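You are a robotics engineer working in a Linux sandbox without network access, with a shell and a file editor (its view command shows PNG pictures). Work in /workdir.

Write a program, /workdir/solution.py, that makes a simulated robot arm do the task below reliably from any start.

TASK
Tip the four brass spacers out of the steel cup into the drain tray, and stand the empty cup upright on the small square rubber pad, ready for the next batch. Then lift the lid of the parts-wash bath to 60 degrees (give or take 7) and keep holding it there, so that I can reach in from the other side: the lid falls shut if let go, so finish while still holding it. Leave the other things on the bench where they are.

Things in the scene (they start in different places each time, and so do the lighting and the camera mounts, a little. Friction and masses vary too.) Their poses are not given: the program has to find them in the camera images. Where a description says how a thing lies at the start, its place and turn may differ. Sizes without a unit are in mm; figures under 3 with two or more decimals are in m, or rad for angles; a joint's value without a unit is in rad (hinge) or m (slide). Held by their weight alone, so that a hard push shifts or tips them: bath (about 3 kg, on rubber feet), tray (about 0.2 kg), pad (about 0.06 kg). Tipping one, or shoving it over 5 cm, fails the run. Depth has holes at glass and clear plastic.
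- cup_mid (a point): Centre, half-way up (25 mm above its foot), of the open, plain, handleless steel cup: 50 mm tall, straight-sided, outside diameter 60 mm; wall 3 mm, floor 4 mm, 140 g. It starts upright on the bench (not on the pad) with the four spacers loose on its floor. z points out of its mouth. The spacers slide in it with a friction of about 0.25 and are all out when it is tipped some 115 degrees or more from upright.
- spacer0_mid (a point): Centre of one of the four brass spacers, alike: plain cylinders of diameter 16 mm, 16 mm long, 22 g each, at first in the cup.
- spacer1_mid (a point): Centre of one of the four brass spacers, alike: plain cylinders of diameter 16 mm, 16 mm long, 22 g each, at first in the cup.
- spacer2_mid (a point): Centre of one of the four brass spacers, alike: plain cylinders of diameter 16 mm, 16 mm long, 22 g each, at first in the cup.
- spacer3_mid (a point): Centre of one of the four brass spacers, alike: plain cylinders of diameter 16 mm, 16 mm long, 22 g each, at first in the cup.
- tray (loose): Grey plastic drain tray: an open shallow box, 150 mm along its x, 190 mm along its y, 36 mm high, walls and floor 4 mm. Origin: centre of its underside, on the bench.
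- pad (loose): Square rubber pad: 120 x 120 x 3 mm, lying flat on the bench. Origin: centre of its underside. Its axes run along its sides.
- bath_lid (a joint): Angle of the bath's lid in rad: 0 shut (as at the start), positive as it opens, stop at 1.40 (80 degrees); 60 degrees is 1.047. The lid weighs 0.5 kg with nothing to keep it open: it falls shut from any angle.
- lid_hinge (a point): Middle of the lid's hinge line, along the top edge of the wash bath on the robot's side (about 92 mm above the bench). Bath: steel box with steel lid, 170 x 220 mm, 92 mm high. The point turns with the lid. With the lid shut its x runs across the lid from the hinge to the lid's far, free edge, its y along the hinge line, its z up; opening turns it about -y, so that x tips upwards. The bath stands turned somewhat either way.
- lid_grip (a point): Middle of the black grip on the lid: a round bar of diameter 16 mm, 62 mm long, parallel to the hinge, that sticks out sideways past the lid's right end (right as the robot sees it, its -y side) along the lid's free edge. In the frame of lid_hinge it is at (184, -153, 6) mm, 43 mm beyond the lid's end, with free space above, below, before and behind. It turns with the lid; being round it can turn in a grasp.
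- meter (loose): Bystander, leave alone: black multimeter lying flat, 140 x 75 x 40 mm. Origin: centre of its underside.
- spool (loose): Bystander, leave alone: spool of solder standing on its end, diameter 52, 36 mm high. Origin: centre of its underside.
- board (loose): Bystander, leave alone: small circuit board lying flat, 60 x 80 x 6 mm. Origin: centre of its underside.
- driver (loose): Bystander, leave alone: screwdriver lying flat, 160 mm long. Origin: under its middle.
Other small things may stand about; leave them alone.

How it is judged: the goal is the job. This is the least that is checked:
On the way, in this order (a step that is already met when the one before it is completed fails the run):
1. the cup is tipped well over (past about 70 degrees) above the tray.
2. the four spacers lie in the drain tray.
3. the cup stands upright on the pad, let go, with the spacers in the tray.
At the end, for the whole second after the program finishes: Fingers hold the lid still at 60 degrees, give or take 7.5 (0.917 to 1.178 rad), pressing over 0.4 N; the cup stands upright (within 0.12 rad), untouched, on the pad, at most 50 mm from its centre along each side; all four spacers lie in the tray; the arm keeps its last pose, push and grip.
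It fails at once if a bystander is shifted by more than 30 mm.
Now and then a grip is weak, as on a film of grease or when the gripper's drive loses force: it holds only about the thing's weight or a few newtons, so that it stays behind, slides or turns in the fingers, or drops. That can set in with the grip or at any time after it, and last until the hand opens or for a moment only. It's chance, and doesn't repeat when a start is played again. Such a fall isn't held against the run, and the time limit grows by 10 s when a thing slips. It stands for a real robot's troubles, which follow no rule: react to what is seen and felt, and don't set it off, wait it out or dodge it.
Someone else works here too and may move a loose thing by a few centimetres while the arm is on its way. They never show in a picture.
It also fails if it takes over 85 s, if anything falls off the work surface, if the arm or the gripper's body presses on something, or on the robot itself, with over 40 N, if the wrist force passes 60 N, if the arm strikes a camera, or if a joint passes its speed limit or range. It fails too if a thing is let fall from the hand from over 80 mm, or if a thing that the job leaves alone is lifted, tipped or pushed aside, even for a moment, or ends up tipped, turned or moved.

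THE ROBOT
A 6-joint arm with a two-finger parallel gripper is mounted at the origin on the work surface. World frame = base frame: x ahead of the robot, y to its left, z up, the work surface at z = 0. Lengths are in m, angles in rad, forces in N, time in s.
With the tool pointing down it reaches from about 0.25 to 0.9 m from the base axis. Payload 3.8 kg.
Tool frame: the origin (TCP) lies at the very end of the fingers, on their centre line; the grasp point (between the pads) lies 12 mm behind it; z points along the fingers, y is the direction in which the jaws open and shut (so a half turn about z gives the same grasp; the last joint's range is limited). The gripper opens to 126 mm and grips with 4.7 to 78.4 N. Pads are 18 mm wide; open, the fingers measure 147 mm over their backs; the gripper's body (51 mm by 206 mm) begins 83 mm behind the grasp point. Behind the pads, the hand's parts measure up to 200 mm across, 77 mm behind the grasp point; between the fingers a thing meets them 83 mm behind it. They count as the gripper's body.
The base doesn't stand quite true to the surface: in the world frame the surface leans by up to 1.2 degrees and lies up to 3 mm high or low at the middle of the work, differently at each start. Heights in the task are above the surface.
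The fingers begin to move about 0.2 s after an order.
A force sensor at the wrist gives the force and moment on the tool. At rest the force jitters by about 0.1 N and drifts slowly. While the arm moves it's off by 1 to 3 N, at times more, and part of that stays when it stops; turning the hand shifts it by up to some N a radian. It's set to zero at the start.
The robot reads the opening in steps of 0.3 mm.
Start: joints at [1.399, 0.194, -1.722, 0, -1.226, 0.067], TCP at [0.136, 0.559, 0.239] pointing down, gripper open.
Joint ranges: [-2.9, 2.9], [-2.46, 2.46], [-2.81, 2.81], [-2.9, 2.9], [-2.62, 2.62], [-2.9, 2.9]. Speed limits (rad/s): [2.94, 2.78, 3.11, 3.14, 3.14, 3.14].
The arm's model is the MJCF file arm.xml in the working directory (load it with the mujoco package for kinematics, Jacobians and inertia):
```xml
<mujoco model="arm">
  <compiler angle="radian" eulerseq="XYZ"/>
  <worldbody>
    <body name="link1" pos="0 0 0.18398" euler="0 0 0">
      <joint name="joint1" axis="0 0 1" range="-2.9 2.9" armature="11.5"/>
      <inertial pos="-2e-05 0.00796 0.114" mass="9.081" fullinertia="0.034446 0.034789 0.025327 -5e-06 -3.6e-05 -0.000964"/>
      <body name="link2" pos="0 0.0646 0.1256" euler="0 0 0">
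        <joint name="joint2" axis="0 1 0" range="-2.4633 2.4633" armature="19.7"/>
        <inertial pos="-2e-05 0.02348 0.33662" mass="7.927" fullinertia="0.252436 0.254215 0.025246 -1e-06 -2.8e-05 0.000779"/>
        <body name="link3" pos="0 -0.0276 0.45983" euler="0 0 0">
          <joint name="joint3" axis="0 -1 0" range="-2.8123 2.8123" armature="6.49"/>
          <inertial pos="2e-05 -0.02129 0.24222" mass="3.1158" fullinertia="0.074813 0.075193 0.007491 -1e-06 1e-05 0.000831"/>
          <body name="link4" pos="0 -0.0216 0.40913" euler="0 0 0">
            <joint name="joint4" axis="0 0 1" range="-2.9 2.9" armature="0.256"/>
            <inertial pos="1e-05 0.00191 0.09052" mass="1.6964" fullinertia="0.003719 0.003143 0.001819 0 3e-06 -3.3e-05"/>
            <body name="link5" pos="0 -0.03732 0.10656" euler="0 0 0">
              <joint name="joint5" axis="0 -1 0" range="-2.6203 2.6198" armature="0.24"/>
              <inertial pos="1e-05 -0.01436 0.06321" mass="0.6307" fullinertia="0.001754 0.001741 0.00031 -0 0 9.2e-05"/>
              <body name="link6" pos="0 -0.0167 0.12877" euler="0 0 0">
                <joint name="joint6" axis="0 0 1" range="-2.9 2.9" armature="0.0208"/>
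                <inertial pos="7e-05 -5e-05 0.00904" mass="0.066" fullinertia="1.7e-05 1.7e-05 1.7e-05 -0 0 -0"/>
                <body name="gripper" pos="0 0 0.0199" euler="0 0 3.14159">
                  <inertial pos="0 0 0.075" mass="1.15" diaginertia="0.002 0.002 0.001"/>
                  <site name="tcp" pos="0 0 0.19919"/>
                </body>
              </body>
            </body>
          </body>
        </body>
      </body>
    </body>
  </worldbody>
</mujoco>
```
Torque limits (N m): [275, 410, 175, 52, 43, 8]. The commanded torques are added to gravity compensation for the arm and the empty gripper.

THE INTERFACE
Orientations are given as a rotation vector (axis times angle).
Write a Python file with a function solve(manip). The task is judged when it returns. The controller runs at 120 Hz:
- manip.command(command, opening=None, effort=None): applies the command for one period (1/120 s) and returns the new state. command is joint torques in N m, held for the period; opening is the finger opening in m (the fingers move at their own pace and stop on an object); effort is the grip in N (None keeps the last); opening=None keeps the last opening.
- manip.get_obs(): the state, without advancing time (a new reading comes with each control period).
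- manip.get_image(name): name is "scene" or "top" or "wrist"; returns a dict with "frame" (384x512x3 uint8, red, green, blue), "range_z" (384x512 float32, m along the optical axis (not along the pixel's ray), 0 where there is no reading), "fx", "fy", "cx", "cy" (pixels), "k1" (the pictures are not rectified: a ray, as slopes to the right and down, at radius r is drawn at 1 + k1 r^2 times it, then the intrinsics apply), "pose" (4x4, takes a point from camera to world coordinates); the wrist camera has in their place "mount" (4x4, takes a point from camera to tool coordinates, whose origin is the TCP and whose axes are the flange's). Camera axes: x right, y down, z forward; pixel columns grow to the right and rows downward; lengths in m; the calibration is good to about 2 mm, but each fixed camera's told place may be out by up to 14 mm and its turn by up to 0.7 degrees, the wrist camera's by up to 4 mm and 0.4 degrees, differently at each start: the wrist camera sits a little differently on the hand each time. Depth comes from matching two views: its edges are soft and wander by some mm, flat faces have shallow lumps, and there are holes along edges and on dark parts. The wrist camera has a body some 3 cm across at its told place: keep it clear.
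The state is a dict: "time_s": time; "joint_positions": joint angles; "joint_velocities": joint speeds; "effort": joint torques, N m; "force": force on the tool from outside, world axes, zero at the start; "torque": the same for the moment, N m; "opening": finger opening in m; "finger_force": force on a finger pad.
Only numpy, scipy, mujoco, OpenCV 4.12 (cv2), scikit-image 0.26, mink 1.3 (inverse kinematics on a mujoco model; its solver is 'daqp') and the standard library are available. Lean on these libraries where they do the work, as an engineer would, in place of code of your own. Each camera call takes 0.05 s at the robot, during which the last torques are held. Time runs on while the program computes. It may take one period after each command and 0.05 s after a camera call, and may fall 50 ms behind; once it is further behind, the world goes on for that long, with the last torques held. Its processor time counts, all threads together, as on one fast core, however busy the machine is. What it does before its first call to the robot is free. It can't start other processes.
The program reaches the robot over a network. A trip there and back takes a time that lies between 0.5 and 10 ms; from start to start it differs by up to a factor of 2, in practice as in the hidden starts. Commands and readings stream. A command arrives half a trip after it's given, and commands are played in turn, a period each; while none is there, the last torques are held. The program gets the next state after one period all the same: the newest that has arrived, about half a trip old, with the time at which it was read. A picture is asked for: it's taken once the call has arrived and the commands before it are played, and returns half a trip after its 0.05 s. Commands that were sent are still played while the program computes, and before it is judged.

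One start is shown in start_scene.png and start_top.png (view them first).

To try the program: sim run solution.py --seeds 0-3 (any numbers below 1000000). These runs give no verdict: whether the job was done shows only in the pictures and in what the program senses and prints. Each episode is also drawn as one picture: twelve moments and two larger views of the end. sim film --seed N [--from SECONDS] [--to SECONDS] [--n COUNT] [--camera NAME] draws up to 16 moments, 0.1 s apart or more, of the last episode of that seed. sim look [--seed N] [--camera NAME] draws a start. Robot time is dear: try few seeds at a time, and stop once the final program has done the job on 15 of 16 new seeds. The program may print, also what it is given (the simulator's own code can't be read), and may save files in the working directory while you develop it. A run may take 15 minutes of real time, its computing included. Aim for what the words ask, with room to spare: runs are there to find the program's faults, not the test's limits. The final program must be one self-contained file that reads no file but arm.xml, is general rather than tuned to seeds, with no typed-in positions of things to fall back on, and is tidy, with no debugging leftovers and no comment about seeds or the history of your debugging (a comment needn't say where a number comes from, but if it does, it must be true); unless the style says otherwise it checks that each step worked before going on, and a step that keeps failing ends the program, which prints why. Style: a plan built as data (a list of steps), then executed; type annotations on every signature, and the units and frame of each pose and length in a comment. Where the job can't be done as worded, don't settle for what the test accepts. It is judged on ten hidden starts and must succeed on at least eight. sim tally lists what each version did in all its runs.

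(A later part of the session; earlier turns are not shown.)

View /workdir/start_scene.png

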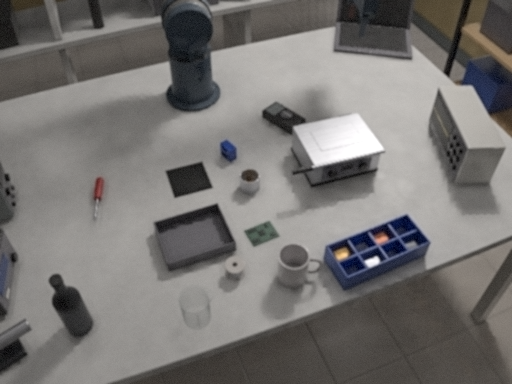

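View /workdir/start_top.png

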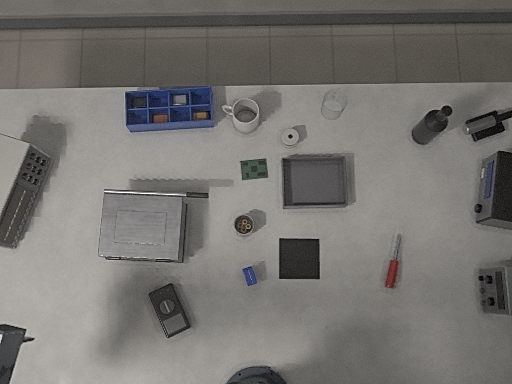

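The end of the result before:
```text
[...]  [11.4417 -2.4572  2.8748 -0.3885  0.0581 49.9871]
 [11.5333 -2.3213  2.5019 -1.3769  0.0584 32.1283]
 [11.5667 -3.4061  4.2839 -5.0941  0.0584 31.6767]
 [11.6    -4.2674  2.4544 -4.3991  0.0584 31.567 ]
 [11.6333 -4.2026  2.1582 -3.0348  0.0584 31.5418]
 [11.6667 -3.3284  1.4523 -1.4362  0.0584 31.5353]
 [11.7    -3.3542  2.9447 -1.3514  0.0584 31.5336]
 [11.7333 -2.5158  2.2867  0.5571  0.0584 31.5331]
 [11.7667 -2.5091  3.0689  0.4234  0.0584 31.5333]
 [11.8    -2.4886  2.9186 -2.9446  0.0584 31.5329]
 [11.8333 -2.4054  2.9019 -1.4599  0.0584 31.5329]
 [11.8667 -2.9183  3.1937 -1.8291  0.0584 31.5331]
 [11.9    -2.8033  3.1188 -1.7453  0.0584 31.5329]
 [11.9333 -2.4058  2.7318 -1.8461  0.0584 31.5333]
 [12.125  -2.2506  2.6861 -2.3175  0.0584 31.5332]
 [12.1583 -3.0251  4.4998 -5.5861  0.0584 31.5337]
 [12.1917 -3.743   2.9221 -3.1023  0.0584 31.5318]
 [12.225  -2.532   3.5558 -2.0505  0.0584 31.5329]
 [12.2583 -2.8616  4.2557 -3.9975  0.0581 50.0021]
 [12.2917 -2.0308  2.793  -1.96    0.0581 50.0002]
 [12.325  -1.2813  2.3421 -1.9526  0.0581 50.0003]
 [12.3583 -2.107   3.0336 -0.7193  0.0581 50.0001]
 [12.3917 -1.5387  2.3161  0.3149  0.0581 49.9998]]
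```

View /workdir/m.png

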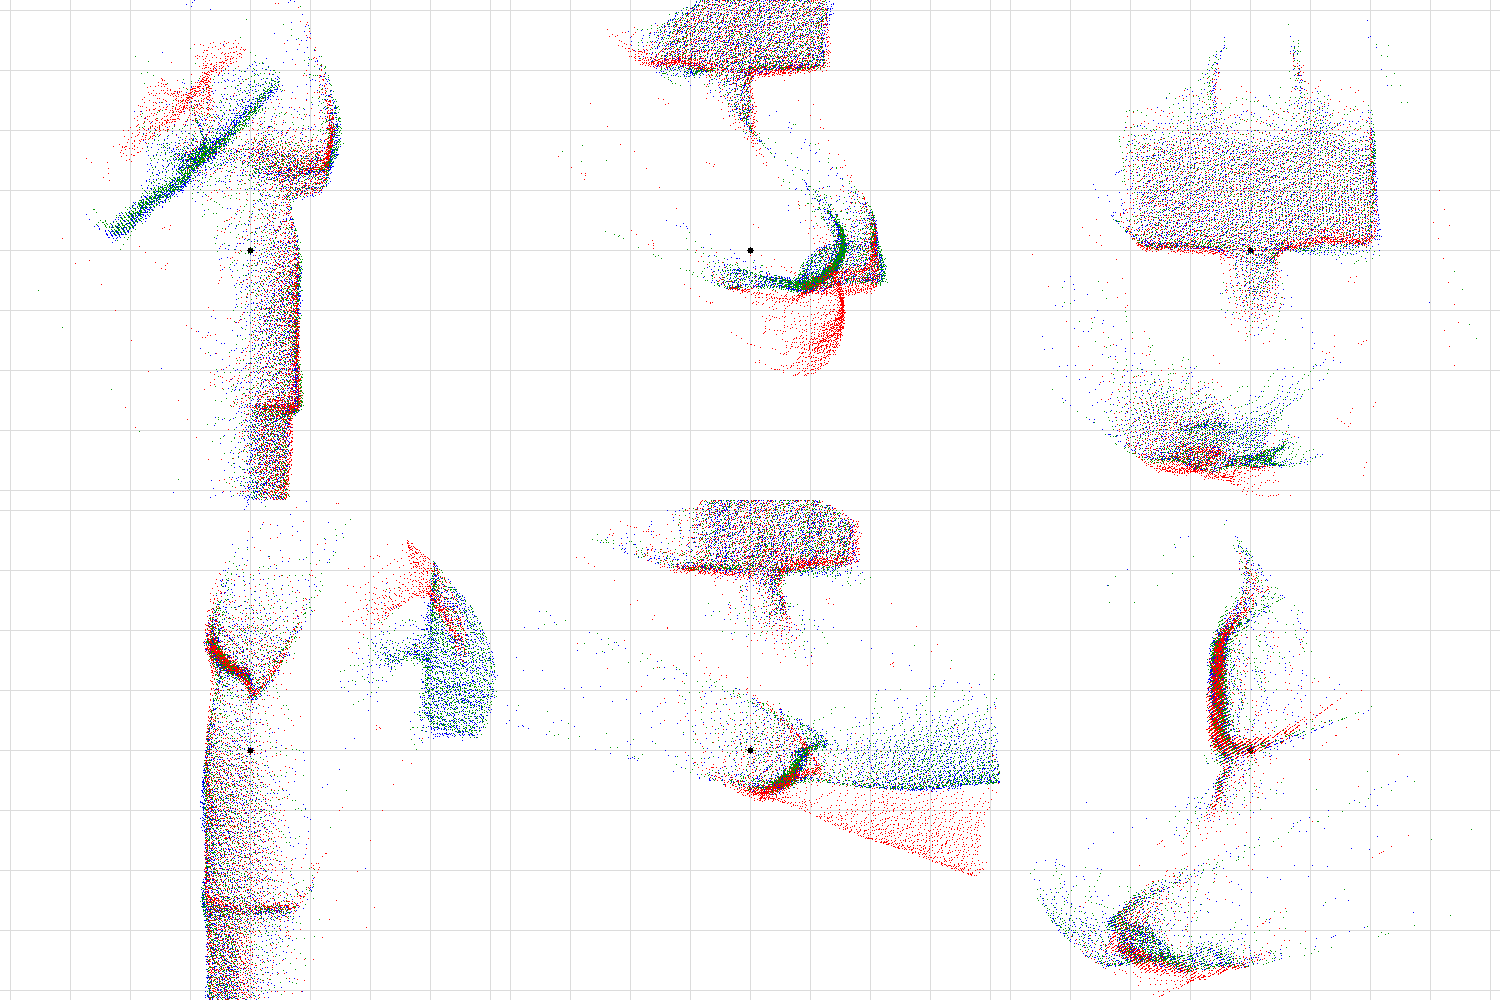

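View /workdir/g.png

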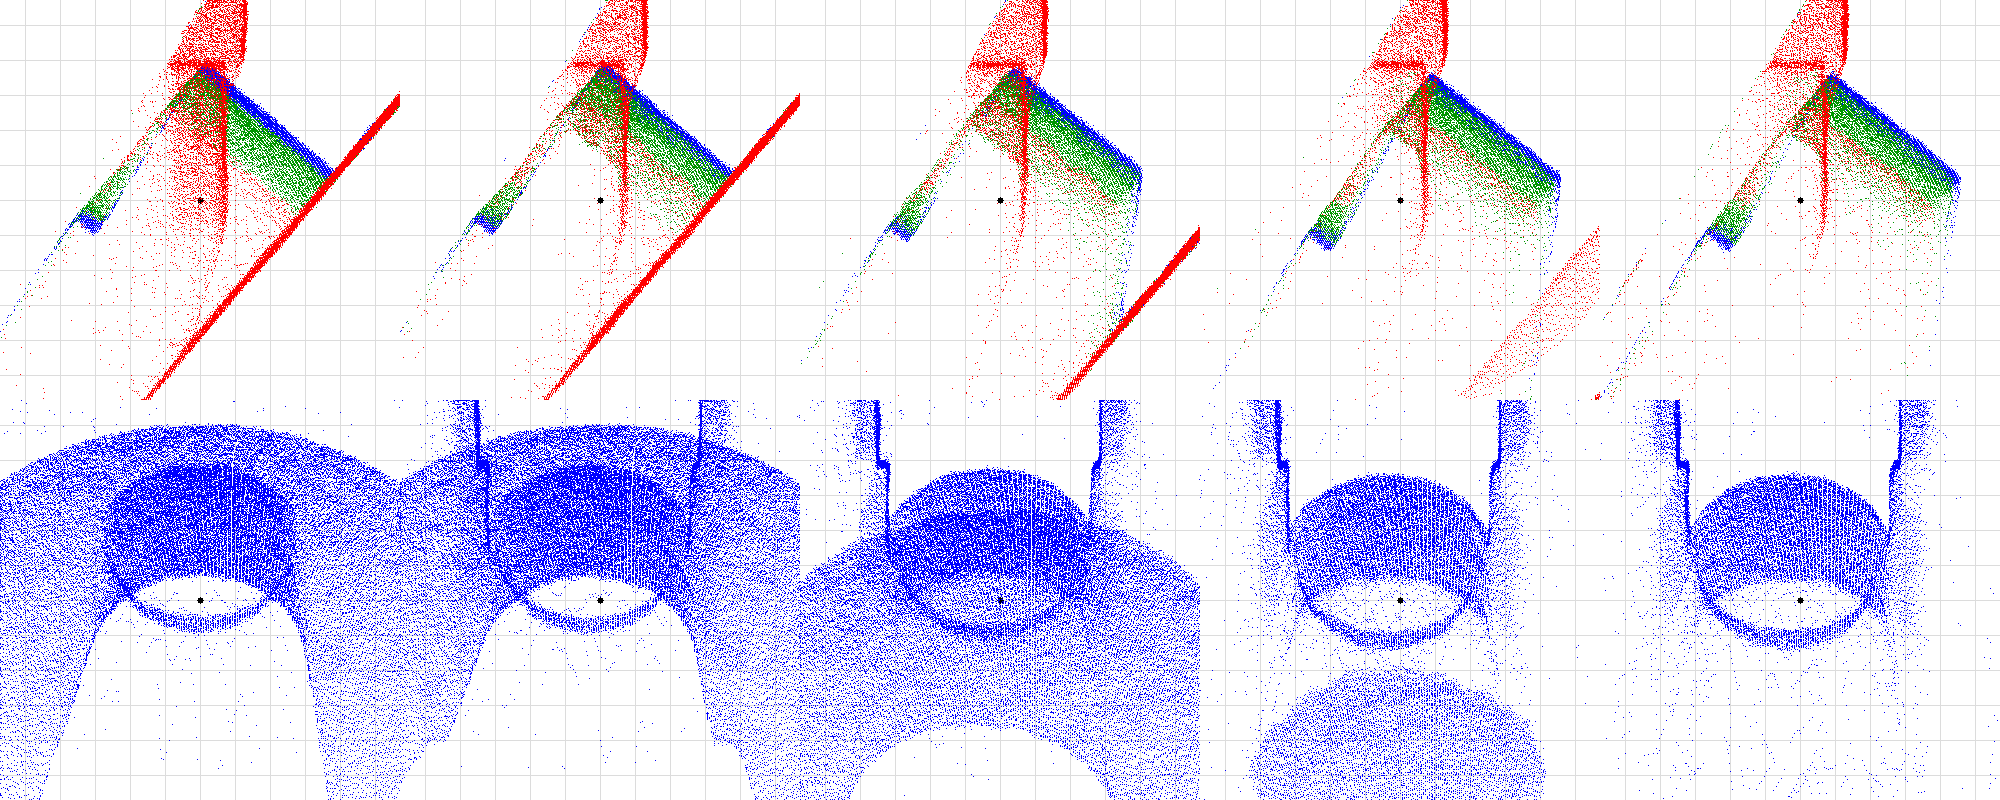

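```bash
cd /workdir; cat > ed.py <<'E'
s=open('solution.py').read()
def rep(a,b):
    global s
    assert s.count(a)==1,(s.count(a),a); s=s.replace(a,b)
def cut(a,b,new):
    global s
    i=s.index(a); j=s.index(b,i) if b else len(s); s=s[:i]+new+s[j:]
rep("from dataclasses import dataclass, field","from dataclasses import dataclass")
rep("from dataclasses","from collections import Counter\nfrom dataclasses")
rep("np.radians(128)","np.radians(125)")
rep("CUP_GRIP, BAR_GRIP = 50.0, 20.0  # N\n","CUP_GRIP, SPACER_GRIP, BAR_GRIP, FULL_GRIP = 45.0, 15.0, 20.0, 78.0  # N\nNARROW_OPEN = 0.084  # opening round the cup where room is short, m\n")
rep("MARGIN = 0.012  # least gap to other things on the way, m\n","MARGIN, AMPLE = 0.012, 0.03  # least and ample gaps between the arm and other things, m\nTURNS = np.radians(np.arange(-135, 136, 15))  # hand yaws tried, from the arm's own heading\n")
rep("BANDWIDTH =","""WRIST_SPHERES = {  # x, y, z, radius (m, in each link's frame) that cover the wrist and forearm
    "link4": np.array([(0, y, 0.107, 0.054) for y in (-0.065, -0.03, 0.005, 0.04)]
                      + [(0, 0, z, 0.05) for z in (0.05, 0.0, -0.05, -0.1)]),
    "link5": np.array([(0, -0.017, z, 0.045) for z in (0.06, 0.11)]),
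}
BANDWIDTH =""")
rep('''    def profile(self''','''    def lean_towards(self, yaw: float) -> float:
        """Signed angle from upright (rad) in the vertical plane with heading yaw."""
        return float(np.arctan2(self.axis @ heading(yaw), self.axis[2]))

    def extent(self) -> float:
        """How far it reaches below its centre, m."""
        return CUP_HALF * abs(self.axis[2]) + CUP_RADIUS * float(np.hypot(*self.axis[:2]))

    def profile(self''')
rep('''def rigid(''','''class Option(NamedTuple):
    """One way of doing something with the hand."""
    stops: Sequence[Pose]
    opening: float  # of the fingers, m
    cost: float  # as the gap to other things that one would give up to avoid it, m


def rigid(''')
rep('''def box_distance''','''def through(stops: Sequence[Pose], step: float) -> list[Pose]:
    """Poses about step (m) apart on straight ways from stop to stop."""
    return [stops[0]] + [pose for a, b in zip(stops, stops[1:]) for pose in between(a, b, step)[1:]]


def box_distance''')
rep('''    wrist = [(0.073, 0.009, -0.166, 0.025), (0.04, 0, -0.175, 0.025), (0, 0, -0.2, 0.045),
             (0, 0, -0.26, 0.06), (0, 0, -0.336, 0.08)]
    return np.array(fingers + body + wrist)''','''    back = [(0, y, -0.178, 0.026) for y in np.linspace(-0.08, 0.08, 5)]
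    return np.array(fingers + body + back + [(*CAMERA, 0.024), (0.04, 0, -0.175, 0.024)])''')
rep("fingers, body, camera and wrist","fingers, body and camera")
rep("FULL_OPEN = 0.126","CAMERA = np.array([0.073, 0.009, -0.166])  # about where the wrist camera is, hand frame, m\nFULL_OPEN = 0.126")
cut("    def can_follow","    def tick",'''    def wrist_spheres(self, joints: Array) -> Array:
        """Rows of x, y, z, radius (bench frame, m) that cover the wrist at these joint angles."""
        self.data.qpos[:] = joints
        mujoco.mj_kinematics(self.model, self.data)
        rows = []
        for name, spheres in WRIST_SPHERES.items():
            link = self.data.body(name)
            frame = np.linalg.inv(self.bench) @ rigid(link.xmat.reshape(3, 3), link.xpos)
            rows.append(np.c_[apply(frame, spheres[:, :3]), spheres[:, 3]])
        return np.vstack(rows)

''')
rep("        self.model.opt.gravity[:] = 0.0\n","")
rep("        self.data = mujoco.MjData(self.model)\n","        self.model.opt.gravity[:] = 0.0  # the robot compensates for gravity itself\n        self.data = mujoco.MjData(self.model)\n")
rep("        knots = np.linspace","        path[0] = self.joints\n        knots = np.linspace")
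rep('''    def set_fingers''','''    def close_yielding(self, effort: float) -> float:
        """Close on a fixed thing, giving way along the jaw axis; returns how far the hand gave (m)."""
        jaw = self.pose.matrix()[:3, 1]
        start, shift = self.joints, 0.0
        ahead = self.inverse(Pose(*(self.pose[:3] + 0.01 * jaw), *self.pose[3:]), start)
        per_metre = (ahead - start) / 0.01
        baseline = self.dwell(0.15)
        self.opening, self.effort = 0.0, effort / 2
        for _ in range(round(1.2 / PERIOD)):
            push = (self.state["force"] - baseline) @ jaw
            rate = 1e-3 * (push - np.clip(push, -1.5, 1.5))
            shift = np.clip(shift + rate * PERIOD, -0.01, 0.01)
            self.tick(start + per_metre * shift, per_metre * rate, np.zeros(6))
        self.pose = Pose(*(self.pose[:3] + shift * jaw), *self.pose[3:])
        self.set_fingers(0.0, effort)
        return float(shift)

    def set_fingers''')
cut("@dataclass\nclass View","    def near",'''class View(NamedTuple):
    """One picture as a list of coloured points."""
    points: Array  # N x 3, bench frame, m
    colours: Array  # N x 3, red, green, blue; the bare bench is about (1, 1, 1)
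    hole: Array  # N, True where the depth was filled in from the nearest reading
    solid: Array  # N, True where the depth was read on a face, away from a soft edge
    eye: Array  # the camera's centre, bench frame, m

    def select(self, keep: Array) -> View:
        return View(*(column[keep] for column in self[:4]), self.eye)

    def moved(self, transform: Array) -> View:
        return self._replace(points=apply(transform, self.points), eye=apply(transform, self.eye))

''')
rep('''    return View(points, colours, depth.ravel() > 0, camera[:3, 3]).select(keep)''','''    slope = np.hypot(*np.gradient(cv2.GaussianBlur(filled, (5, 5), 0))) * image["fx"] / filled
    hole = depth.ravel() == 0
    return View(points, colours, hole, ~hole & (slope.ravel() < 3.0), camera[:3, 3]).select(keep)''')
cut("def cup_misfit","def find_spacers",'''def cup_misfit(cup: Cup, points: Array, eye: Array) -> Array:
    """Distance (m) from each point to the nearest face of the cup, plus a penalty if that face is hidden."""
    radial, along = cup.profile(points)
    sight = eye - points
    rise = sight @ cup.axis
    past_end, past_wall = np.maximum(np.abs(along) - CUP_HALF, 0), np.maximum(radial - CUP_RADIUS, 0)
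    facing = np.einsum("ij,ij->i", points - cup.centre - along[:, None] * cup.axis, sight) > 0
    at_mouth = points + sight * ((CUP_HALF - along) / np.maximum(rise, 1e-6))[:, None]
    seen_inside = (rise > 0) & (cup.profile(at_mouth)[0] < CUP_RADIUS + 0.002)
    faces = [(np.hypot(radial - CUP_RADIUS, past_end), facing),
             (np.hypot(radial - CUP_RADIUS + CUP_WALL, past_end), seen_inside),
             (np.hypot(along + CUP_HALF - CUP_FLOOR, past_wall), seen_inside),
             (np.hypot(along + CUP_HALF, past_wall), rise < 0)]
    return np.min([distance + 0.006 * ~visible for distance, visible in faces], axis=0)


def fit_cup(view: View, guesses: Iterable[Cup]) -> tuple[Cup, float]:
    """The cup near one of the guesses that best fits the view's points, and the share that lie on it."""
    points = view.points[::1 + len(view.points) // 400]
    if len(points) < 100:
        raise Setback("the cup is not to be seen")

    def varied(guess: Cup, change: Array) -> Cup:
        axis = guess.axis + np.cross(change[3:], guess.axis)
        return Cup(guess.centre + change[:3], axis / np.linalg.norm(axis))

    def misfit(change: Array, guess: Cup) -> Array:
        return np.r_[cup_misfit(varied(guess, change), points, view.eye), 0.002 * change[3:]]

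    fits = [(least_squares(misfit, np.zeros(6), args=(guess,), loss="cauchy", f_scale=0.002,
                           x_scale=[0.01] * 3 + [0.3] * 3, max_nfev=20, ftol=1e-3), guess) for guess in guesses]
    best, guess = min(fits, key=lambda fit: fit[0].cost)
    return varied(guess, best.x), float(np.mean(np.abs(best.fun) < 0.004))


def cup_guesses(points: Array) -> list[Cup]:
    """Standing, upturned and lying cups that fill the place of these points (bench frame, m)."""
    low, high = np.percentile(points, [2, 98], axis=0)
    axes = [UP, -UP] + [heading(yaw) for yaw in np.arange(8) * np.pi / 4]
    return [Cup(np.r_[(low + high)[:2] / 2, high[2] - Cup(low, axis).extent()], axis) for axis in axes]


def largest_clump(view: View) -> View:
    """The biggest group of points that hang together, seen from above."""
    if not len(view.points):
        return view
    index = tuple(((view.points[:, :2] - view.points[:, :2].min(axis=0)) / 0.005).astype(int).T)
    filled = np.zeros(np.max(index, axis=1) + 1, bool)
    filled[index] = True
    labels = ndimage.label(ndimage.binary_dilation(filled, iterations=2))[0][index]
    return view.select(labels == np.bincount(labels).argmax())


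''')
cut("def obstacle_points","def tray_points",'''def grid_where(view: View, condition: Array, share: float, width: int, cell: float) -> Array:
    """Points (z = 0, bench frame, m) about which, over width cells, that share of the view meets condition."""
    grid = raster(view.points, condition.astype(float), np.array([-1.0, -1.0]), round(2 / cell), cell)
    index = np.argwhere(cv2.blur(grid, (width, width)) > share)
    return np.c_[index * cell - 1.0, np.zeros(len(index))]


def obstacle_points(view: View) -> Array:
    """Points (bench frame, m) that fill what stands on the bench; clear things are taken to be tall."""
    clear = grid_where(view, view.hole & (view.colours.mean(axis=1) > 0.5), 0.75, 3, 0.006)
    tops = np.vstack([view.points[view.points[:, 2] > 0.012], clear + 0.11 * UP])
    columns = np.vstack([tops - drop * UP for drop in np.arange(0, 0.3, 0.02)])
    cells = np.rint(columns[columns[:, 2] > 0.01] / 0.006).astype(int)
    return cells[np.unique(cells @ [1 << 20, 1 << 10, 1], return_index=True)[1]] * 0.006


def in_tray(tray: Spot, points: Array, slack: float = 0.0) -> Array:
    """Which points (bench frame, m) lie over the tray grown by slack (m)."""
    return box_distance(*tray.local(points)[:, :2].T, TRAY_HALF) < slack


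def on_pad(pad: Spot, points: Array, slack: float = 0.0) -> Array:
    """Which points (bench frame, m) lie over the pad grown by slack (m)."""
    return box_distance(*pad.local(points)[:, :2].T, (PAD_HALF, PAD_HALF)) < slack


def lid_angle(view: View, lid: Spot) -> float:
    """The opening angle (rad) of the raised lid, from points on its top face."""
    x, y, z = (lid.local(view.points[view.solid]) - [-BAR[0] / 2, 0, HINGE_HEIGHT]).T
    radius = np.hypot(x, z)
    face = (np.abs(y) < LID_HALF - 0.01) & (radius > 0.06) & (radius < 0.165) & (z > 0.02)
    if face.sum() < 200:
        raise Setback("the lid is not seen to be open")
    return float(np.median(np.arctan2(z[face], x[face]) - np.arcsin((LID_TOP - HINGE_HEIGHT) / radius[face])))


''')
cut("class Cell:",None,open('rest.py').read())
open('solution.py','w').write(s)
E
cat > rest.py <<'E'
class Cell:
    """The robot, its cameras and what it knows of the bench (all in the bench frame, m)."""

    def __init__(self, manip: Any) -> None:
        self.manip = manip
        self.arm = Arm(manip)
        self.top_camera = np.eye(4)  # camera frame to bench frame
        self.clutter = np.empty((0, 3))  # points on everything but the cup, the spacers and the tray
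        self.obstacles = cKDTree(self.clutter)  # the same with the tray
        self.bare = np.empty((0, 3))  # places with room to put the cup down
        self.other_brass = np.empty((0, 3))  # brass that was on the bench from the start
        self.lid = self.tray = self.pad = Spot(np.nan, np.nan, np.nan)
        self.cup = Cup(np.full(3, np.nan), UP)  # where it was last seen or felt
        self.held: Cup | None = None  # the cup in the hand frame, while it is gripped
        self.firm = False  # whether the present grip has been sound so far
        self.tipped = False  # whether the cup has been tipped over the tray
        self.poured = False  # whether the spacers are in the tray
        self.lid_path: list[Pose] = []  # the way the lid has been lifted, while its bar is gripped

    # ---- looking

    def wrist_view(self) -> View:
        """A wrist picture without the hand."""
        image = self.manip.get_image("wrist")
        self.arm.state = self.manip.get_obs()
        hand = self.arm.hand()
        view = make_view(image, hand @ rigid(np.eye(3), GRASP_DEPTH * UP) @ image["mount"], 0.1)
        x, y, z = apply(np.linalg.inv(hand), view.points).T
        finger = (np.abs(x) < 0.018) & (z < 0.02) & (np.abs(y) > self.arm.state["opening"] / 2 - 0.008)
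        return view.select(~finger & (z > -0.045))

    def top_view(self) -> View:
        return make_view(self.manip.get_image("top"), self.top_camera, 0.0)

    def look_at(self, place: Array, distance: float, tilt: float = 0.0, yaws: Iterable[float] = ()) -> View:
        """Aim the wrist camera at a point from distance (m), with the hand at tilt and at one of yaws."""
        options = []
        for yaw in list(yaws) or azimuth(place) + TURNS[1::2]:
            pose = Pose(0.0, 0.0, 0.0, unwrap(yaw, place), tilt)
            aim = apply(pose.matrix(), CAMERA + distance * np.array([-0.1, 0.0, 1.0]))
            options.append(Option([Pose(*(place - aim), *pose[3:])], FULL_OPEN,
                                  0.003 * abs(pose.yaw - self.arm.pose.yaw) + 0.002 * abs(pose.yaw - azimuth(place))))
        self.travel(self.choose(options).stops[0])
        return self.wrist_view()

    def set_tray(self, tray: Spot) -> None:
        self.tray = tray
        self.obstacles = cKDTree(np.vstack([self.clutter, tray_points(tray)]))

    def track(self, outline: Outline, last: Spot, views: Iterable[View]) -> Spot:
        """Where a loose thing is now, from the first view that shows enough of it; else where it was."""
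        for view in views:
            if self.held is not None:
                view = view.select(~self.cup.holds(view.points, 0.015))
            try:
                return find(view, outline, last)
            except Setback:
                continue
        return last

    def cup_points(self, view: View) -> View:
        """The part of a view that may be the cup: solid, off the bench, and no other known thing."""
        view = view.select(view.solid & (view.points[:, 2] > 0.01) & ~view.brass())
        return view.select(self.obstacles.query(view.points, distance_upper_bound=0.012)[0] > 0.009)

    def see_cup(self, view: View, reach: float, any_pose: bool = False) -> None:
        """Find the free cup within reach (m) of where it was, posed as it was unless any_pose."""
        view = largest_clump(self.cup_points(view.near(self.cup.centre, reach + CUP_RADIUS)))
        guesses = [self.cup]
        if len(view.points):
            others = cup_guesses(view.points)
            guesses += others if any_pose else [Cup(np.r_[others[0].centre[:2], self.cup.centre[2]], self.cup.axis)]
        cup, share = fit_cup(view, guesses)
        if share < 0.65:
            raise Setback("the cup is not where it was expected")
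        rest = cup.extent() + self.support(cup.centre)
        self.cup = Cup(np.r_[cup.centre[:2], rest], cup.axis) if cup.centre[2] < rest + 0.008 else cup

    def support(self, point: Array) -> float:
        """Height (m) of the surface under a point: the tray's floor, the pad or the bench."""
        return TRAY_WALL * in_tray(self.tray, point[None])[0] or PAD_HEIGHT * on_pad(self.pad, point[None])[0]

    def measure_grip(self) -> View:
        """Measure the held cup's pose; returns the view that showed it."""
        view, hand = self.wrist_view(), self.arm.hand()
        expected = self.held.moved(hand)
        near = self.cup_points(view.select(np.linalg.norm(view.points - expected.centre, axis=1) < 0.065))
        cup, share = fit_cup(near, [expected])
        if share < 0.85:
            turned = [Cup(expected.centre, Rotation.from_rotvec(angle * hand[:3, 1]).apply(expected.axis))
                      for angle in np.radians([-120, -80, -40, 0, 40, 80, 120])]
            cup, share = fit_cup(near, turned)
        if share < 0.6:
            raise Setback("the cup is not seen in the hand")
        self.cup, self.held = cup, cup.moved(np.linalg.inv(hand))
        return view

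    def check_grip(self) -> View:
        """Make sure that the cup has not slid or turned much since it was last measured."""
        before = self.held
        view = self.measure_grip()
        if np.linalg.norm(self.held.centre - before.centre) > 0.009 or self.held.axis @ before.axis < np.cos(0.17):
            raise Setback("the cup moved in the fingers")
        return view

    def strays(self, view: View) -> Array:
        """Centres of spacers that are neither in the tray nor in the cup."""
        spacers = find_spacers(view, (0.0, 0.0), REACH)
        new = cKDTree(self.other_brass).query(spacers)[0] > 0.03
        return spacers[new & ~in_tray(self.tray, spacers, 0.004) & ~self.cup.holds(spacers, 0.004)]

    def count_in_tray(self, view: View) -> int:
        spacers = find_spacers(view, self.tray, 0.13)
        return int(np.sum(in_tray(self.tray, spacers) & ~self.cup.holds(spacers, 0.0)))

    def brass_in_cup(self, view: View) -> bool:
        return np.sum(view.brass() & self.cup.holds(view.points, 0.0)) > 0.1 * np.sum(self.cup.holds(view.points, 0.0)) + 3

    # ---- moving

    def gap(self, spheres: Array, off_bench: Array | bool = True) -> float:
        """The least gap (m, up to AMPLE) from spheres (x, y, z, radius) to things, and to the bench where asked."""
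        distance = self.obstacles.query(spheres[..., :3], distance_upper_bound=0.09)[0]
        distance = np.where(off_bench, np.minimum(distance, spheres[..., 2]), distance)
        return min(AMPLE, float((distance - spheres[..., 3]).min()))

    def hand_gap(self, poses: Sequence[Pose], opening: float, with_cup: bool = False) -> float:
        spheres = hand_spheres(round(opening, 3))
        if with_cup:
            spheres = np.vstack([spheres, [*self.held.centre, np.hypot(CUP_RADIUS, CUP_HALF)]])
        placed = np.array([np.c_[apply(pose.matrix(), spheres[:, :3]), spheres[:, 3]] for pose in poses])
        return self.gap(placed, spheres[:, 2] < -0.04)

    def wrist_gap(self, poses: Sequence[Pose]) -> float:
        """The wrist's least gap (m) along poses; -inf if the arm cannot get there and follow them."""
        lead = between(self.arm.pose, poses[0], 0.06)[:-1]
        path = self.arm.joint_path([*lead, *poses], self.arm.joints)
        if path is None:
            return -np.inf
        return self.gap(np.array([self.arm.wrist_spheres(joints) for joints in path[len(lead):]]))

    def choose(self, options: Iterable[Option]) -> Option:
        """The reachable option with the most room for its cost."""
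        rated = [(self.hand_gap(through(option.stops, 0.05), option.opening), option) for option in options]
        best, best_merit = None, -np.inf
        for gap, option in sorted(rated, key=lambda item: item[1].cost - item[0]):
            if gap > 0.0 and gap - option.cost > best_merit:
                gap = min(gap, self.wrist_gap(through(option.stops, 0.05)) - 0.005)
                if gap > 0.0 and gap - option.cost > best_merit:
                    best, best_merit = option, gap - option.cost
        if best is None:
            raise Setback("there is no room for the hand")
        return best

    def grip_fault(self) -> str:
        """What the fingers feel to be wrong with their grip on the cup; empty if nothing."""
        if self.held is None:
            return ""
        if self.arm.state["opening"] < 2 * CUP_RADIUS - 0.008:
            return "the cup slipped out of the fingers"
        return "the grip went weak" if self.firm and self.arm.state["finger_force"] < 0.8 * CUP_GRIP else ""

    def move(self, goal: Pose, speed: float = 0.5) -> None:
        """Move straight to goal, expecting to touch nothing and to keep the cup if it is held."""
        faults = []

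        def failing() -> bool:
            if fault := self.grip_fault():
                faults.append(fault)
                self.arm.effort = FULL_GRIP
            return bool(fault)

        arrived = np.allclose(goal, self.arm.pose, atol=5e-4) or self.arm.line(goal, speed=speed, stop=failing)
        if self.held is not None:
            self.cup = self.held.moved(self.arm.hand())
        if not arrived:
            raise Setback(faults[0] if faults else "the hand met something")

    def travel(self, goal: Pose) -> None:
        """Go to goal: up, across at the lowest height that is clear, and down."""
        start, carrying = self.arm.pose, self.held is not None
        opening, margin = (2 * CUP_RADIUS, MARGIN) if carrying else (FULL_OPEN, 2 * MARGIN)
        for height in np.arange(0.05 if carrying else 0.13, 0.45, 0.015):
            first, last = (pose._replace(z=max(pose.z, height)) for pose in (start, goal))
            way = between(first, last)
            if self.hand_gap(way, opening, carrying) > margin and self.wrist_gap(way) > MARGIN:
                for stop in (first, last, goal):
                    self.move(stop)
                return
        raise Setback("there is no clear way")

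    # ---- handling the cup

    def grip_cup(self, options: Iterable[Option]) -> None:
        """Come down on the cup by the best of (hover, grasp) options, looking as it goes; grip and lift."""
        arm = self.arm
        (hover, grasp), arm.opening, _ = self.choose(options)
        offset = np.array(grasp[:3]) - self.cup.centre
        self.travel(hover)
        for reach in (0.06, 0.035):
            self.see_cup(self.wrist_view(), reach)
            grasp = Pose(*(self.cup.centre + offset), *grasp[3:])
            if np.hypot(grasp.x - arm.pose.x, grasp.y - arm.pose.y) > 0.002:
                self.move(grasp._replace(z=arm.pose.z), 0.12)
            self.move(grasp, 0.12)
        if abs(arm.set_fingers(0.0, CUP_GRIP) - 2 * CUP_RADIUS) > 0.005:
            raise Setback("the fingers did not close on the cup")
        self.held, self.firm = self.cup.moved(np.linalg.inv(arm.hand())), True
        self.move(grasp.raised(0.025), 0.12)
        self.check_grip()

    def holding_pose(self, centre: Array, yaw: float, lean: float) -> Pose:
        """The hand pose that puts the held cup's centre there, leaning by lean (rad) towards yaw."""
        tilt = lean - np.arctan2(self.held.axis[0], -self.held.axis[2])
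        pose = Pose(0.0, 0.0, 0.0, yaw, (tilt + np.pi) % (2 * np.pi) - np.pi)
        return Pose(*(centre - pose.matrix()[:3, :3] @ (self.held.centre * [1, 0, 1])), *pose[3:])

    def resting_pose(self, place: Array, yaw: float, lean: float) -> Pose:
        """The hand pose with the held cup resting on place, as near to lean as the hand can tilt."""
        tilt = self.holding_pose(place, yaw, lean).tilt
        lean += np.clip(tilt, -1.0, 0.95) - tilt
        cup = Cup(place, np.array([np.sin(lean), 0.0, np.cos(lean)]))
        return self.holding_pose(place + cup.extent() * UP, yaw, lean)

    def resting_options(self, place: Array, lean: float, cost: float = 0.0) -> list[Option]:
        """(hover, rest) options for putting the held cup down on place; a lying cup points past the base."""
        turns = TURNS if lean == 0.0 else np.radians([-110, -90, -70, 70, 90, 110])
        poses = [self.resting_pose(place, azimuth(place) + turn, lean) for turn in turns]
        return [Option([pose.raised(0.035), pose], NARROW_OPEN, cost + 0.005 * abs(pose.yaw - self.arm.pose.yaw))
                for pose in poses]

    def set_down(self, rest: Pose) -> None:
        """Lower the cup from above rest until it is felt to stand, let go and rise."""
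        arm = self.arm
        self.firm = False
        self.move(rest._replace(z=max(arm.pose.z, rest.z + 0.012)), 0.15)
        self.move(rest.raised(0.009), 0.1)
        arm.line(rest.raised(-0.009), speed=0.025, force_limit=4.0, stop=lambda: bool(self.grip_fault()))
        self.cup, self.held = self.held.moved(arm.hand()), None
        arm.set_fingers(NARROW_OPEN)
        self.move(arm.pose.raised(0.07), 0.25)

    def park(self, lean: float) -> None:
        """Put the held cup down on the nearest bare bench, leaning by lean (rad) towards the hand's yaw."""
        places = self.bare[~in_tray(self.tray, self.bare, 0.06) & ~on_pad(self.pad, self.bare, 0.04)]
        places = places[cKDTree(self.strays(self.top_view())).query(places)[0] > 0.06]
        options = []
        for _ in range(4):
            if len(places):
                distance = np.linalg.norm(places[:, :2] - self.cup.centre[:2], axis=1)
                place = places[distance.argmin()]
                options += self.resting_options(place, lean, 0.08 * distance.min())
                places = places[np.linalg.norm(places - place, axis=1) > 0.06]
        hover, rest = self.choose(options).stops
        self.travel(hover)
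        self.measure_grip()
        self.set_down(self.resting_pose(self.cup.centre * [1, 1, 0], rest.yaw, lean))


# ---------------------------------------------------------------- the steps

def survey(cell: Cell) -> None:
    """Find the things from above, then tie that picture and the bench frame to the arm by the wrist camera."""
    arm = cell.arm
    image = cell.manip.get_image("top")
    top = make_view(image, image["pose"], 0.0)
    level = np.linalg.inv(fit_surface(top.points))
    level[:2, 3] += (top.eye - apply(level, top.eye))[:2]
    top = top.moved(level)
    top = top.select((top.points[:, 2] > -0.02) & (np.hypot(*top.points[:, :2].T) > 0.15)
                     & (np.hypot(*(top.points[:, :2] - arm.pose[:2]).T) > 0.16))
    lid, tray, pad, cup = (find(top, outline) for outline in (LID, TRAY, PAD, FULL_CUP))
    at_cup = np.hypot(*(top.points[:, :2] - cup[:2]).T) < CUP_RADIUS + 0.022
    others = top.select(~at_cup & ~in_tray(tray, top.points, 0.014))
    cell.clutter = obstacle_points(others)
    cell.set_tray(tray)

    views = [cell.look_at(apply(lid.matrix(), np.array([0.0, -0.03, LID_TOP])), 0.42, yaws=[lid.yaw]),
             cell.look_at(apply(tray.matrix(), np.zeros(3)), 0.42)]
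    to_bench = np.linalg.inv(fit_surface(np.vstack([view.points for view in views])))
    arm.bench = arm.bench @ np.linalg.inv(to_bench)
    arm.pose = Pose(*apply(to_bench, np.array(arm.pose[:3])), *arm.pose[3:])
    cell.lid = find(views[0].moved(to_bench), LID, lid)

    shift = np.array([cell.lid.x - lid.x, cell.lid.y - lid.y, 0.0])
    cell.top_camera = rigid(np.eye(3), shift) @ level @ image["pose"]
    cell.clutter += shift
    cell.set_tray(find(views[1].moved(to_bench), TRAY, tray))
    cell.pad = Spot(pad.x + shift[0], pad.y + shift[1], pad.yaw)
    cell.cup = Cup(np.array([cup.x, cup.y, CUP_HALF]) + shift, UP)
    cell.other_brass = find_spacers(others, (0.0, 0.0), REACH) + shift
    plain = (top.points[:, 2] < 0.01) & (top.colours.min(axis=1) > 0.55) & ~top.hole
    bare = grid_where(top, plain | at_cup, 0.97, 9, 0.01) + shift
    cell.bare = bare[np.abs(np.hypot(*bare[:, :2].T) - 0.55) < 0.17]


def free_hand(cell: Cell) -> None:
    """After a setback: put the cup down if it is still in the hand, and open the fingers."""
    arm = cell.arm
    cell.firm = False
    if cell.held is not None and not cell.grip_fault():
        cell.measure_grip()
        upright = cell.resting_pose(np.zeros(3), arm.pose.yaw, 0.0).tilt
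        if cell.support(cell.cup.centre) == TRAY_WALL:
            cell.move(arm.pose._replace(z=max(arm.pose.z, POUR_HEIGHT)), 0.15)
            cell.move(arm.pose._replace(tilt=upright))
        cell.park(0.0)
    cell.held = None
    if arm.opening < NARROW_OPEN:
        arm.set_fingers(NARROW_OPEN)


def locate_cup(cell: Cell) -> View:
    """Find the free cup however it lies; returns the wrist view that showed it."""
    arm = cell.arm
    if arm.pose.z < 0.09:
        cell.move(arm.pose._replace(z=0.1), 0.25)
    arm.opening = FULL_OPEN
    view = cell.look_at(cell.cup.centre * [1, 1, 0] + CUP_HALF * UP, 0.32, 0.35)
    cell.set_tray(cell.track(TRAY, cell.tray, [top := cell.top_view(), view]))
    try:
        cell.see_cup(view, 0.14, any_pose=True)
    except Setback:
        top = top.near(cell.cup.centre, 0.45)
        clump = largest_clump(cell.cup_points(top._replace(solid=top.points[:, 2] < 0.065)))
        if len(clump.points):
            cell.cup = Cup(np.median(clump.points, axis=0), UP)
        raise
    if abs(cell.cup.axis[2]) < 0.7:  # which end is open shows only from along its axis
        yaw = azimuth(cell.cup.axis)
        view = cell.look_at(cell.cup.centre, 0.28, 0.35, [yaw + end + off for end in (0, np.pi) for off in (-0.5, 0, 0.5)])
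        cell.see_cup(view, 0.06, any_pose=True)
    return view


def turn_cup(cell: Cell) -> None:
    """Pick up a fallen cup and put it down upright, or failing that on its side where it can be reached."""
    cup = cell.cup
    upturned = cup.lean() > np.radians(165)
    yaws = azimuth(cup.centre) + TURNS if upturned else azimuth(cup.axis) + np.array([0.0, np.pi])
    options = []
    for yaw in yaws:
        for tilt in np.radians(np.arange(-50, 51, 10)):
            from_mouth = abs((tilt - cup.lean_towards(yaw) + np.pi) % (2 * np.pi) - np.pi)
            cost = 0.0 if from_mouth < np.radians(66) else 0.02 if from_mouth < np.radians(146) else 0.05
            for rise in (0.0, 0.006, 0.012):
                grasp = Pose(*(cup.centre + rise * UP), unwrap(yaw, cup.centre), tilt)
                options.append(Option([grasp.raised(0.06), grasp], 0.078, cost + 0.5 * rise + 0.002 * from_mouth))
    cell.grip_cup(options)
    from_mouth = np.arctan2(cell.held.axis[0], -cell.held.axis[2])
    cell.move(cell.arm.pose._replace(z=max(cell.arm.pose.z, POUR_HEIGHT)), 0.2)
    cell.park(0.0 if abs(from_mouth) < np.radians(80) else np.sign(from_mouth) * np.pi / 2)


def fetch_spacer(cell: Cell, place: Array) -> None:
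    """Pick a spilt spacer off the bench and put it in the tray, or in the cup if that is yet to be tipped."""
    arm = cell.arm
    seen = cell.strays(cell.look_at(place, 0.27))
    if not len(seen):
        return
    place = seen[np.linalg.norm(seen - place, axis=1).argmin()]
    neighbours = np.vstack([seen[np.linalg.norm(seen - place, axis=1) > 0], cell.cup.centre])
    radii = np.r_[np.full(len(neighbours) - 1, 0.011), 0.04]
    options = []
    for turn in TURNS:
        grasp = Pose(*place[:2], cell.support(place) + GRASP_DEPTH + 0.003, azimuth(place) + turn, 0.0)
        fingers = apply(grasp.matrix(), np.array([[0, -0.024, 0], [0, 0.024, 0]]))
        room = (np.linalg.norm(fingers[:, None] - neighbours, axis=2) - radii - 0.01).min()
        options.append(Option([grasp.raised(0.06), grasp], 0.036, 0.002 * abs(grasp.yaw - arm.pose.yaw) - min(room, 0.01)))
    (hover, grasp), arm.opening, _ = cell.choose(options)
    cell.move(hover, 0.3)
    cell.move(grasp.raised(0.018), 0.2)
    if not arm.line(grasp, speed=0.04, force_limit=5.0):
        cell.move(arm.pose.raised(0.002))
    if arm.set_fingers(0.0, SPACER_GRIP) < SPACER_RADIUS:
        arm.set_fingers(0.036)
        cell.move(hover, 0.3)
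        raise Setback("the fingers missed a spilt spacer")
    to_tray = cell.tipped and cell.support(cell.cup.centre) == 0.0
    target = (*cell.tray[:2], 0.045) if to_tray else (*cell.cup.centre[:2], cell.cup.centre[2] + CUP_HALF + 0.018)
    cell.travel(Pose(*target, azimuth(target) + np.clip(grasp.yaw - azimuth(place), -2.0, 2.0), 0.0))
    arm.set_fingers(0.036)


def ready_cup(cell: Cell) -> None:
    """See to it that the hand is free, the cup stands upright and no spacer lies about."""
    free_hand(cell)
    for _ in range(4):
        view = locate_cup(cell)
        if cell.cup.lean() < 0.25:
            break
        turn_cup(cell)
    else:
        raise Setback("the cup cannot be stood upright")
    for _ in range(2 * SPACER_COUNT):
        strays = np.vstack([cell.strays(view), cell.strays(cell.top_view())])
        if not len(strays):
            return
        fetch_spacer(cell, strays[0])
        view = view.select(np.zeros(len(view.points), bool))
    raise Setback("spacers are still lying on the bench")


def pick_cup(cell: Cell) -> None:
    """Grip the upright cup from the side that has most room, with the hand leaning."""
    top = cell.top_view()
    cell.poured = cell.tipped and cell.count_in_tray(top) >= SPACER_COUNT and not cell.brass_in_cup(top)
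    options = []
    for turn in TURNS:
        for opening, rise, cost in [(FULL_OPEN, 0.0, 0.0), (NARROW_OPEN, 0.0, 0.01), (NARROW_OPEN, 0.012, 0.02)]:
            grasp = Pose(*(cell.cup.centre + rise * UP), azimuth(cell.cup.centre) + turn, GRASP_TILT)
            options.append(Option([grasp.raised(0.06), grasp], opening, cost + 0.004 * abs(abs(turn) - np.pi / 2)))
    cell.grip_cup(options)


def pouring_stops(cell: Cell, yaw: float, rise: float) -> list[Pose]:
    """Hand poses that tip the cup away from yaw, short of the tray's middle so that the spacers land there."""
    centre = np.array([cell.tray.x, cell.tray.y, POUR_HEIGHT + rise]) + 0.022 * heading(yaw)
    return [cell.holding_pose(centre, yaw, -tip) for tip in (0.0, np.radians(65), POUR_TIP)]


def pour(cell: Cell) -> None:
    """Tip the cup low over the tray, right it again, and see that the spacers came out."""
    arm = cell.arm
    if cell.poured:
        return
    cell.set_tray(cell.track(TRAY, cell.tray, [cell.top_view()]))
    yaws = azimuth(cell.tray) + np.radians([*range(-130, -49, 10), *range(50, 131, 10)])
    option = cell.choose(Option(pouring_stops(cell, yaw, rise), 2 * CUP_RADIUS, 0.8 * rise
                                + 0.003 * abs(yaw - arm.pose.yaw) + 0.008 * abs(np.cos(yaw - cell.tray.yaw)))
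                         for yaw in yaws for rise in (0.0, 0.015))
    cell.travel(option.stops[0])
    yaw, rise = arm.pose.yaw, cell.cup.centre[2] - POUR_HEIGHT
    for stage in range(2):
        cell.set_tray(cell.track(TRAY, cell.tray, [cell.check_grip(), cell.top_view()]))
        upright, half, full = pouring_stops(cell, yaw, rise)
        cell.move(half, 0.35)
    cell.tipped = True
    cell.move(full, 0.2)
    arm.dwell(0.5)
    arm.rest()
    cell.check_grip()
    cell.move(upright)
    views = [cell.check_grip(), cell.top_view()]
    if cell.brass_in_cup(views[1]):
        raise Setback("a spacer is still in the cup")
    count = max(cell.count_in_tray(view) for view in views)
    if count == 0 or (count < SPACER_COUNT and any(len(cell.strays(view)) for view in views)):
        raise Setback("not all the spacers are in the tray")
    cell.poured = True


def place_cup(cell: Cell) -> None:
    """Stand the cup on the middle of the pad and let go."""
    cell.pad = cell.track(PAD, cell.pad, [cell.top_view()])
    hover, rest = cell.choose(cell.resting_options(np.array([*cell.pad[:2], PAD_HEIGHT]), 0.0)).stops
    cell.travel(hover)
    view = cell.measure_grip()
    cell.pad = cell.track(PAD, cell.pad, [cell.top_view(), view])
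    cell.set_down(cell.resting_pose(np.array([*cell.pad[:2], PAD_HEIGHT]), rest.yaw, 0.0))


def inspect(cell: Cell) -> None:
    """With the hand clear, check the cup on the pad and the spacers in the tray."""
    view = locate_cup(cell)
    cell.pad = cell.track(PAD, cell.pad, [view, cell.top_view()])
    if cell.cup.lean() > 0.1 or not on_pad(cell.pad, cell.cup.centre[None], -CUP_RADIUS + 0.005)[0]:
        raise Setback("the cup does not stand squarely on the pad")
    view = cell.look_at(np.array([*cell.tray[:2], 0.0]), 0.4)
    cell.set_tray(cell.track(TRAY, cell.tray, [view]))
    count = cell.count_in_tray(view)
    if count < SPACER_COUNT:
        raise Setback(f"only {count} spacers are seen in the tray")


def bar_pose(lid: Spot, angle: float) -> Pose:
    """The hand pointing down, its camera over the lid, with the bar well up the pads and the lid at angle."""
    bar = Rotation.from_euler("y", -angle).apply(BAR) + [-BAR[0] / 2, 0, HINGE_HEIGHT - 0.007]
    return Pose(*apply(lid.matrix(), bar), lid.yaw + np.pi / 2, 0.0)


def holds_bar(arm: Arm) -> bool:
    return abs(arm.state["opening"] - 2 * BAR_RADIUS) < 0.005


def grip_lid(cell: Cell) -> None:
    """Take hold of the shut lid's bar from above; a lid that is still held is shut first."""
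    arm = cell.arm
    if len(cell.lid_path) > 1 and holds_bar(arm):
        arm.follow([arm.pose, *cell.lid_path[-2::-1]], speed=0.1, force_limit=25.0)
    cell.lid_path = []
    if arm.opening < 0.06:
        arm.set_fingers(0.06)
    view = cell.look_at(apply(cell.lid.matrix(), np.array([0.0, -0.03, LID_TOP])), 0.38, yaws=[cell.lid.yaw])
    cell.lid = find(view, LID, cell.lid)
    arm.opening = 0.05
    grasp = bar_pose(cell.lid, 0.0)
    cell.travel(grasp.raised(0.05))
    cell.move(grasp, 0.12)
    shift = arm.close_yielding(BAR_GRIP) * grasp.matrix()[:3, 1]
    if not holds_bar(arm):
        raise Setback("the fingers did not close on the lid's bar")
    cell.lid = Spot(cell.lid.x + shift[0], cell.lid.y + shift[1], cell.lid.yaw)


def lift_lid(cell: Cell) -> None:
    """Carry the bar along its arc, letting it turn in the grip, and see that the lid stays at its goal."""
    arm = cell.arm
    arc = [bar_pose(cell.lid, angle) for angle in np.linspace(0, LID_GOAL, 13)]
    arrived = arm.follow(arc, speed=0.13, force_limit=20.0, stop=lambda: not holds_bar(arm))
    cell.lid_path = [pose for pose in arc if pose.z <= arm.pose.z + 1e-6]
    if arrived:
        arm.dwell(0.4)
        arm.rest()
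        angle = lid_angle(cell.wrist_view(), cell.lid)
        arm.dwell(0.2)
    if not holds_bar(arm):
        raise Setback("the lid slipped out of the fingers")
    if not arrived:
        raise Setback("the lid resists")
    if abs(angle - LID_GOAL) > np.radians(4):
        raise Setback(f"the lid stands at {np.degrees(angle):.0f} degrees")
    print(f"holding the lid at {np.degrees(angle):.1f} degrees")


# ---------------------------------------------------------------- the plan

class Step(NamedTuple):
    """An action that checks its own result, and the step to go back to if it did not work."""
    name: str
    action: Callable[[Cell], None]
    retry_from: str
    tries: int = 4


PLAN = [
    Step("survey the bench", survey, "survey the bench", tries=2),
    Step("ready the cup", ready_cup, "ready the cup", tries=6),
    Step("pick up the cup", pick_cup, "ready the cup"),
    Step("pour", pour, "ready the cup"),
    Step("stand the cup on the pad", place_cup, "ready the cup"),
    Step("inspect", inspect, "ready the cup", tries=3),
    Step("grip the lid", grip_lid, "grip the lid"),
    Step("lift the lid", lift_lid, "grip the lid"),
]


def solve(manip: Any) -> None:
    """Execute the plan; a step that keeps failing ends the program."""
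    cell = Cell(manip)
    names = [step.name for step in PLAN]
    failures: Counter[str] = Counter()
    index = 0
    while index < len(PLAN):
        step = PLAN[index]
        try:
            step.action(cell)
            index += 1
        except Setback as setback:
            failures[step.name] += 1
            print(f"{cell.arm.state['time_s']:.1f} s, {step.name}: {setback}")
            if failures[step.name] >= step.tries:
                print(f"giving up: '{step.name}' failed {step.tries} times")
                return
            index = names.index(step.retry_from)
    print(f"done at {cell.arm.state['time_s']:.1f} s")
E
python ed.py
python - <<'E'
t=open('tail.py').read()
i=t.index('_ch=Cell.choose'); 
t=t[:i]+'''_ch=Cell.choose
def _choose(s,o):
    r=_ch(s,o); p=through(r.stops,.05)
    if len(r.stops)>1: print(_t(),' chose',np.round(r.stops[-1],2).tolist(),'op',r.opening,'gap %.3f %.3f'%(s.hand_gap(p,r.opening),s.wrist_gap(p)))
    return r
Cell.choose=_choose
def _wrap(cls,n,f=lambda r:r):
    g=getattr(cls,n)
    def h(*a,**k):
        r=g(*a,**k); x=f(r)
        if x is not None: print(_t(),' ',n,x)
        return r
    setattr(cls,n,h)
_wrap(Cell,'count_in_tray');_wrap(Cell,'brass_in_cup');_wrap(Cell,'strays',lambda r:_r(r) if len(r) else None);_wrap(Arm,'close_yielding')
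def _st(s):
    def a(c):
        _ST['step']=s.name; _ST['t0']=c.arm.state['time_s']; print(_t(),s.name); _save(); s.action(c)
    return s._replace(action=a)
PLAN=[_st(s) for s in PLAN]
def _save(final=False):
    if final:
        fn='d/r%d.pk'%(int(_OUT['im'][0]['pose'][0,3]*1e7)%10000); print('saved',fn,_t())
        _pk.dump(dict(_OUT,log=np.array(_OUT['log']),clutter=_ST['cell'].clutter,bare=_ST['cell'].bare),open(fn,'wb'))
def solve(manip):
    try: _solve(_M(manip))
    except Exception: _tb.print_exc(limit=-4,file=__import__('sys').stdout)
    finally: _save(True)
'''
open('tail.py','w').write(t)
E
cat > rp.py <<'E'
from u import *
import solution as S
class Fake:
    def __init__(s,im): s.im=im
    def get_obs(s): return {'joint_positions':s.im['q'],'opening':s.im['op'],'time_s':0}
    def get_image(s,n): return s.im
def cell(o,i):
    im=o['im'][i]; c=S.Cell(Fake(im)); c.arm.bench=im['bench']; c.top_camera=im['top']; c.clutter=o['clutter']
    c.cup=S.Cup(*im['cup']); c.held=im['held'] and S.Cup(*im['held']); c.pad=S.Spot(*im['pad']); c.lid=S.Spot(*im['lid']); c.set_tray(S.Spot(*im['tray']))
    return c,(c.wrist_view() if im['name']=='wrist' else c.top_view())
E
cat > off.py <<'E'
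from rp import *
import time
o=pickle.load(open('d/r7825.pk','rb'))
for i in range(3,16):
    c,v=cell(o,i); t=time.time(); out=[]
    if c.held: c.held=S.Cup(np.zeros(3),np.array([-np.sin(.87),0,-np.cos(.87)])); c.cup=c.held.moved(c.arm.hand())
    else: c.cup=S.Cup(np.array([.39,-.37,.025]),S.UP)
    if o['im'][i]['name']=='wrist':
        try:
            if c.held: c.measure_grip(); out+=[c.held.centre,np.degrees(np.arctan2(-c.held.axis[0],-c.held.axis[2]))]
            else: c.see_cup(v,.1,True); out+=[c.cup.centre,np.degrees(c.cup.lean())]
        except S.Setback as e: out+=[e]
    out+=['%.2fs'%(time.time()-t)]
    w=v.select(~c.cup.holds(v.points,.015)) if c.held else v
    for ol,l in((S.TRAY,c.tray),(S.PAD,c.pad)):
        s=S.find(w,ol,l,-9); out+=[ol.name,np.array(s)-l,round(S.match(w,ol,s,.002,0,.002)[1],2)]
    t=time.time()
    print(i,o['im'][i]['name'],*out,c.count_in_tray(v),c.brass_in_cup(v),c.strays(v).tolist(),'%.2f'%(time.time()-t))
E
python off.py
```

```text
3 wrist [ 0.3886 -0.3776  0.0403] 1.9287335293660404 0.15s tray [0.004 0.002 0.   ] 0.37 pad [-0.07 -0.09 -0.44] 0.02 0 True [] 0.09
4 wrist [ 0.3908 -0.3832  0.0253] 0.6182488932456099 0.12s tray [0.01 0.   0.04] 0.48 pad [ 0.058 -0.038 -0.44 ] 0.22 0 False [] 0.06
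5 wrist [ 0.3907 -0.383   0.0252] 179.66263285102823 0.17s tray [ 0.004 -0.008  0.04 ] 0.13 pad [-0.004 -0.084 -0.48 ] 0.13 0 False [] 0.03
6 wrist [-0.0012 -0.0032 -0.0008] 49.35848440269415 0.03s tray [-0.082 -0.028  0.44 ] 0.1 pad [ 0.022 -0.09   0.   ] 0.14 0 False [] 0.03
7 wrist [ 0.0034 -0.0031  0.0011] 51.12836898502744 0.04s tray [-0.024 -0.006  0.48 ] 0.09 pad [ 0.086  0.006 -0.48 ] 0.17 0 False [] 0.06
8 wrist [ 0.0086 -0.0031  0.0027] 51.51530652476131 0.04s tray [0.004 0.008 0.   ] 0.43 pad [0.002 0.05  0.28 ] 0.14 0 False [] 0.05
9 top 0.00s tray [-0.002 -0.004  0.04 ] 0.31 pad [0. 0. 0.] 0.96 0 True [[0.84, 0.16600000000000004, 0.012], [0.838, 0.15000000000000002, 0.012], [0.836, 0.2859999999999999, 0.012]] 0.06
10 wrist [ 0.0092 -0.0032  0.0033] 51.56585407715027 0.04s tray [ 0.004 -0.004  0.04 ] 0.44 pad [-0.09 -0.09 -0.48] 0.0 0 False [] 0.06
11 wrist [ 0.0087 -0.0032  0.0028] 51.05416835668329 0.04s tray [ 0.006 -0.058 -0.08 ] 0.15 pad [-0.09 -0.09 -0.48] 0.0 0 False [[0.30999999999999994, -0.46, 0.012], [0.30199999999999994, -0.43200000000000005, 0.012]] 0.04
12 wrist [ 0.009  -0.0032  0.003 ] 51.04324291569786 0.04s tray [0.004 0.008 0.04 ] 0.43 pad [0.004 0.048 0.28 ] 0.14 2 False [] 0.06
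13 top 0.00s tray [-0.002 -0.002  0.04 ] 0.32 pad [0. 0. 0.] 0.95 4 False [[0.84, 0.16800000000000004, 0.012], [0.84, 0.15200000000000002, 0.012], [0.834, 0.29399999999999993, 0.012], [0.838, 0.2759999999999999, 0.012]] 0.07
14 wrist [ 0.0096 -0.0032  0.0034] 51.16001573217313 0.04s tray [-0.09 -0.09 -0.48] 0.0 pad [ 0.01  -0.002  0.   ] 0.81 0 False [] 0.04
15 top 0.00s tray [ 0.    -0.004  0.   ] 0.3 pad [0. 0. 0.] 0.45 0 False [[0.84, 0.16400000000000003, 0.012], [0.838, 0.15000000000000002, 0.012], [0.836, 0.2779999999999999, 0.012], [0.834, 0.29399999999999993, 0.012]] 0.06
```

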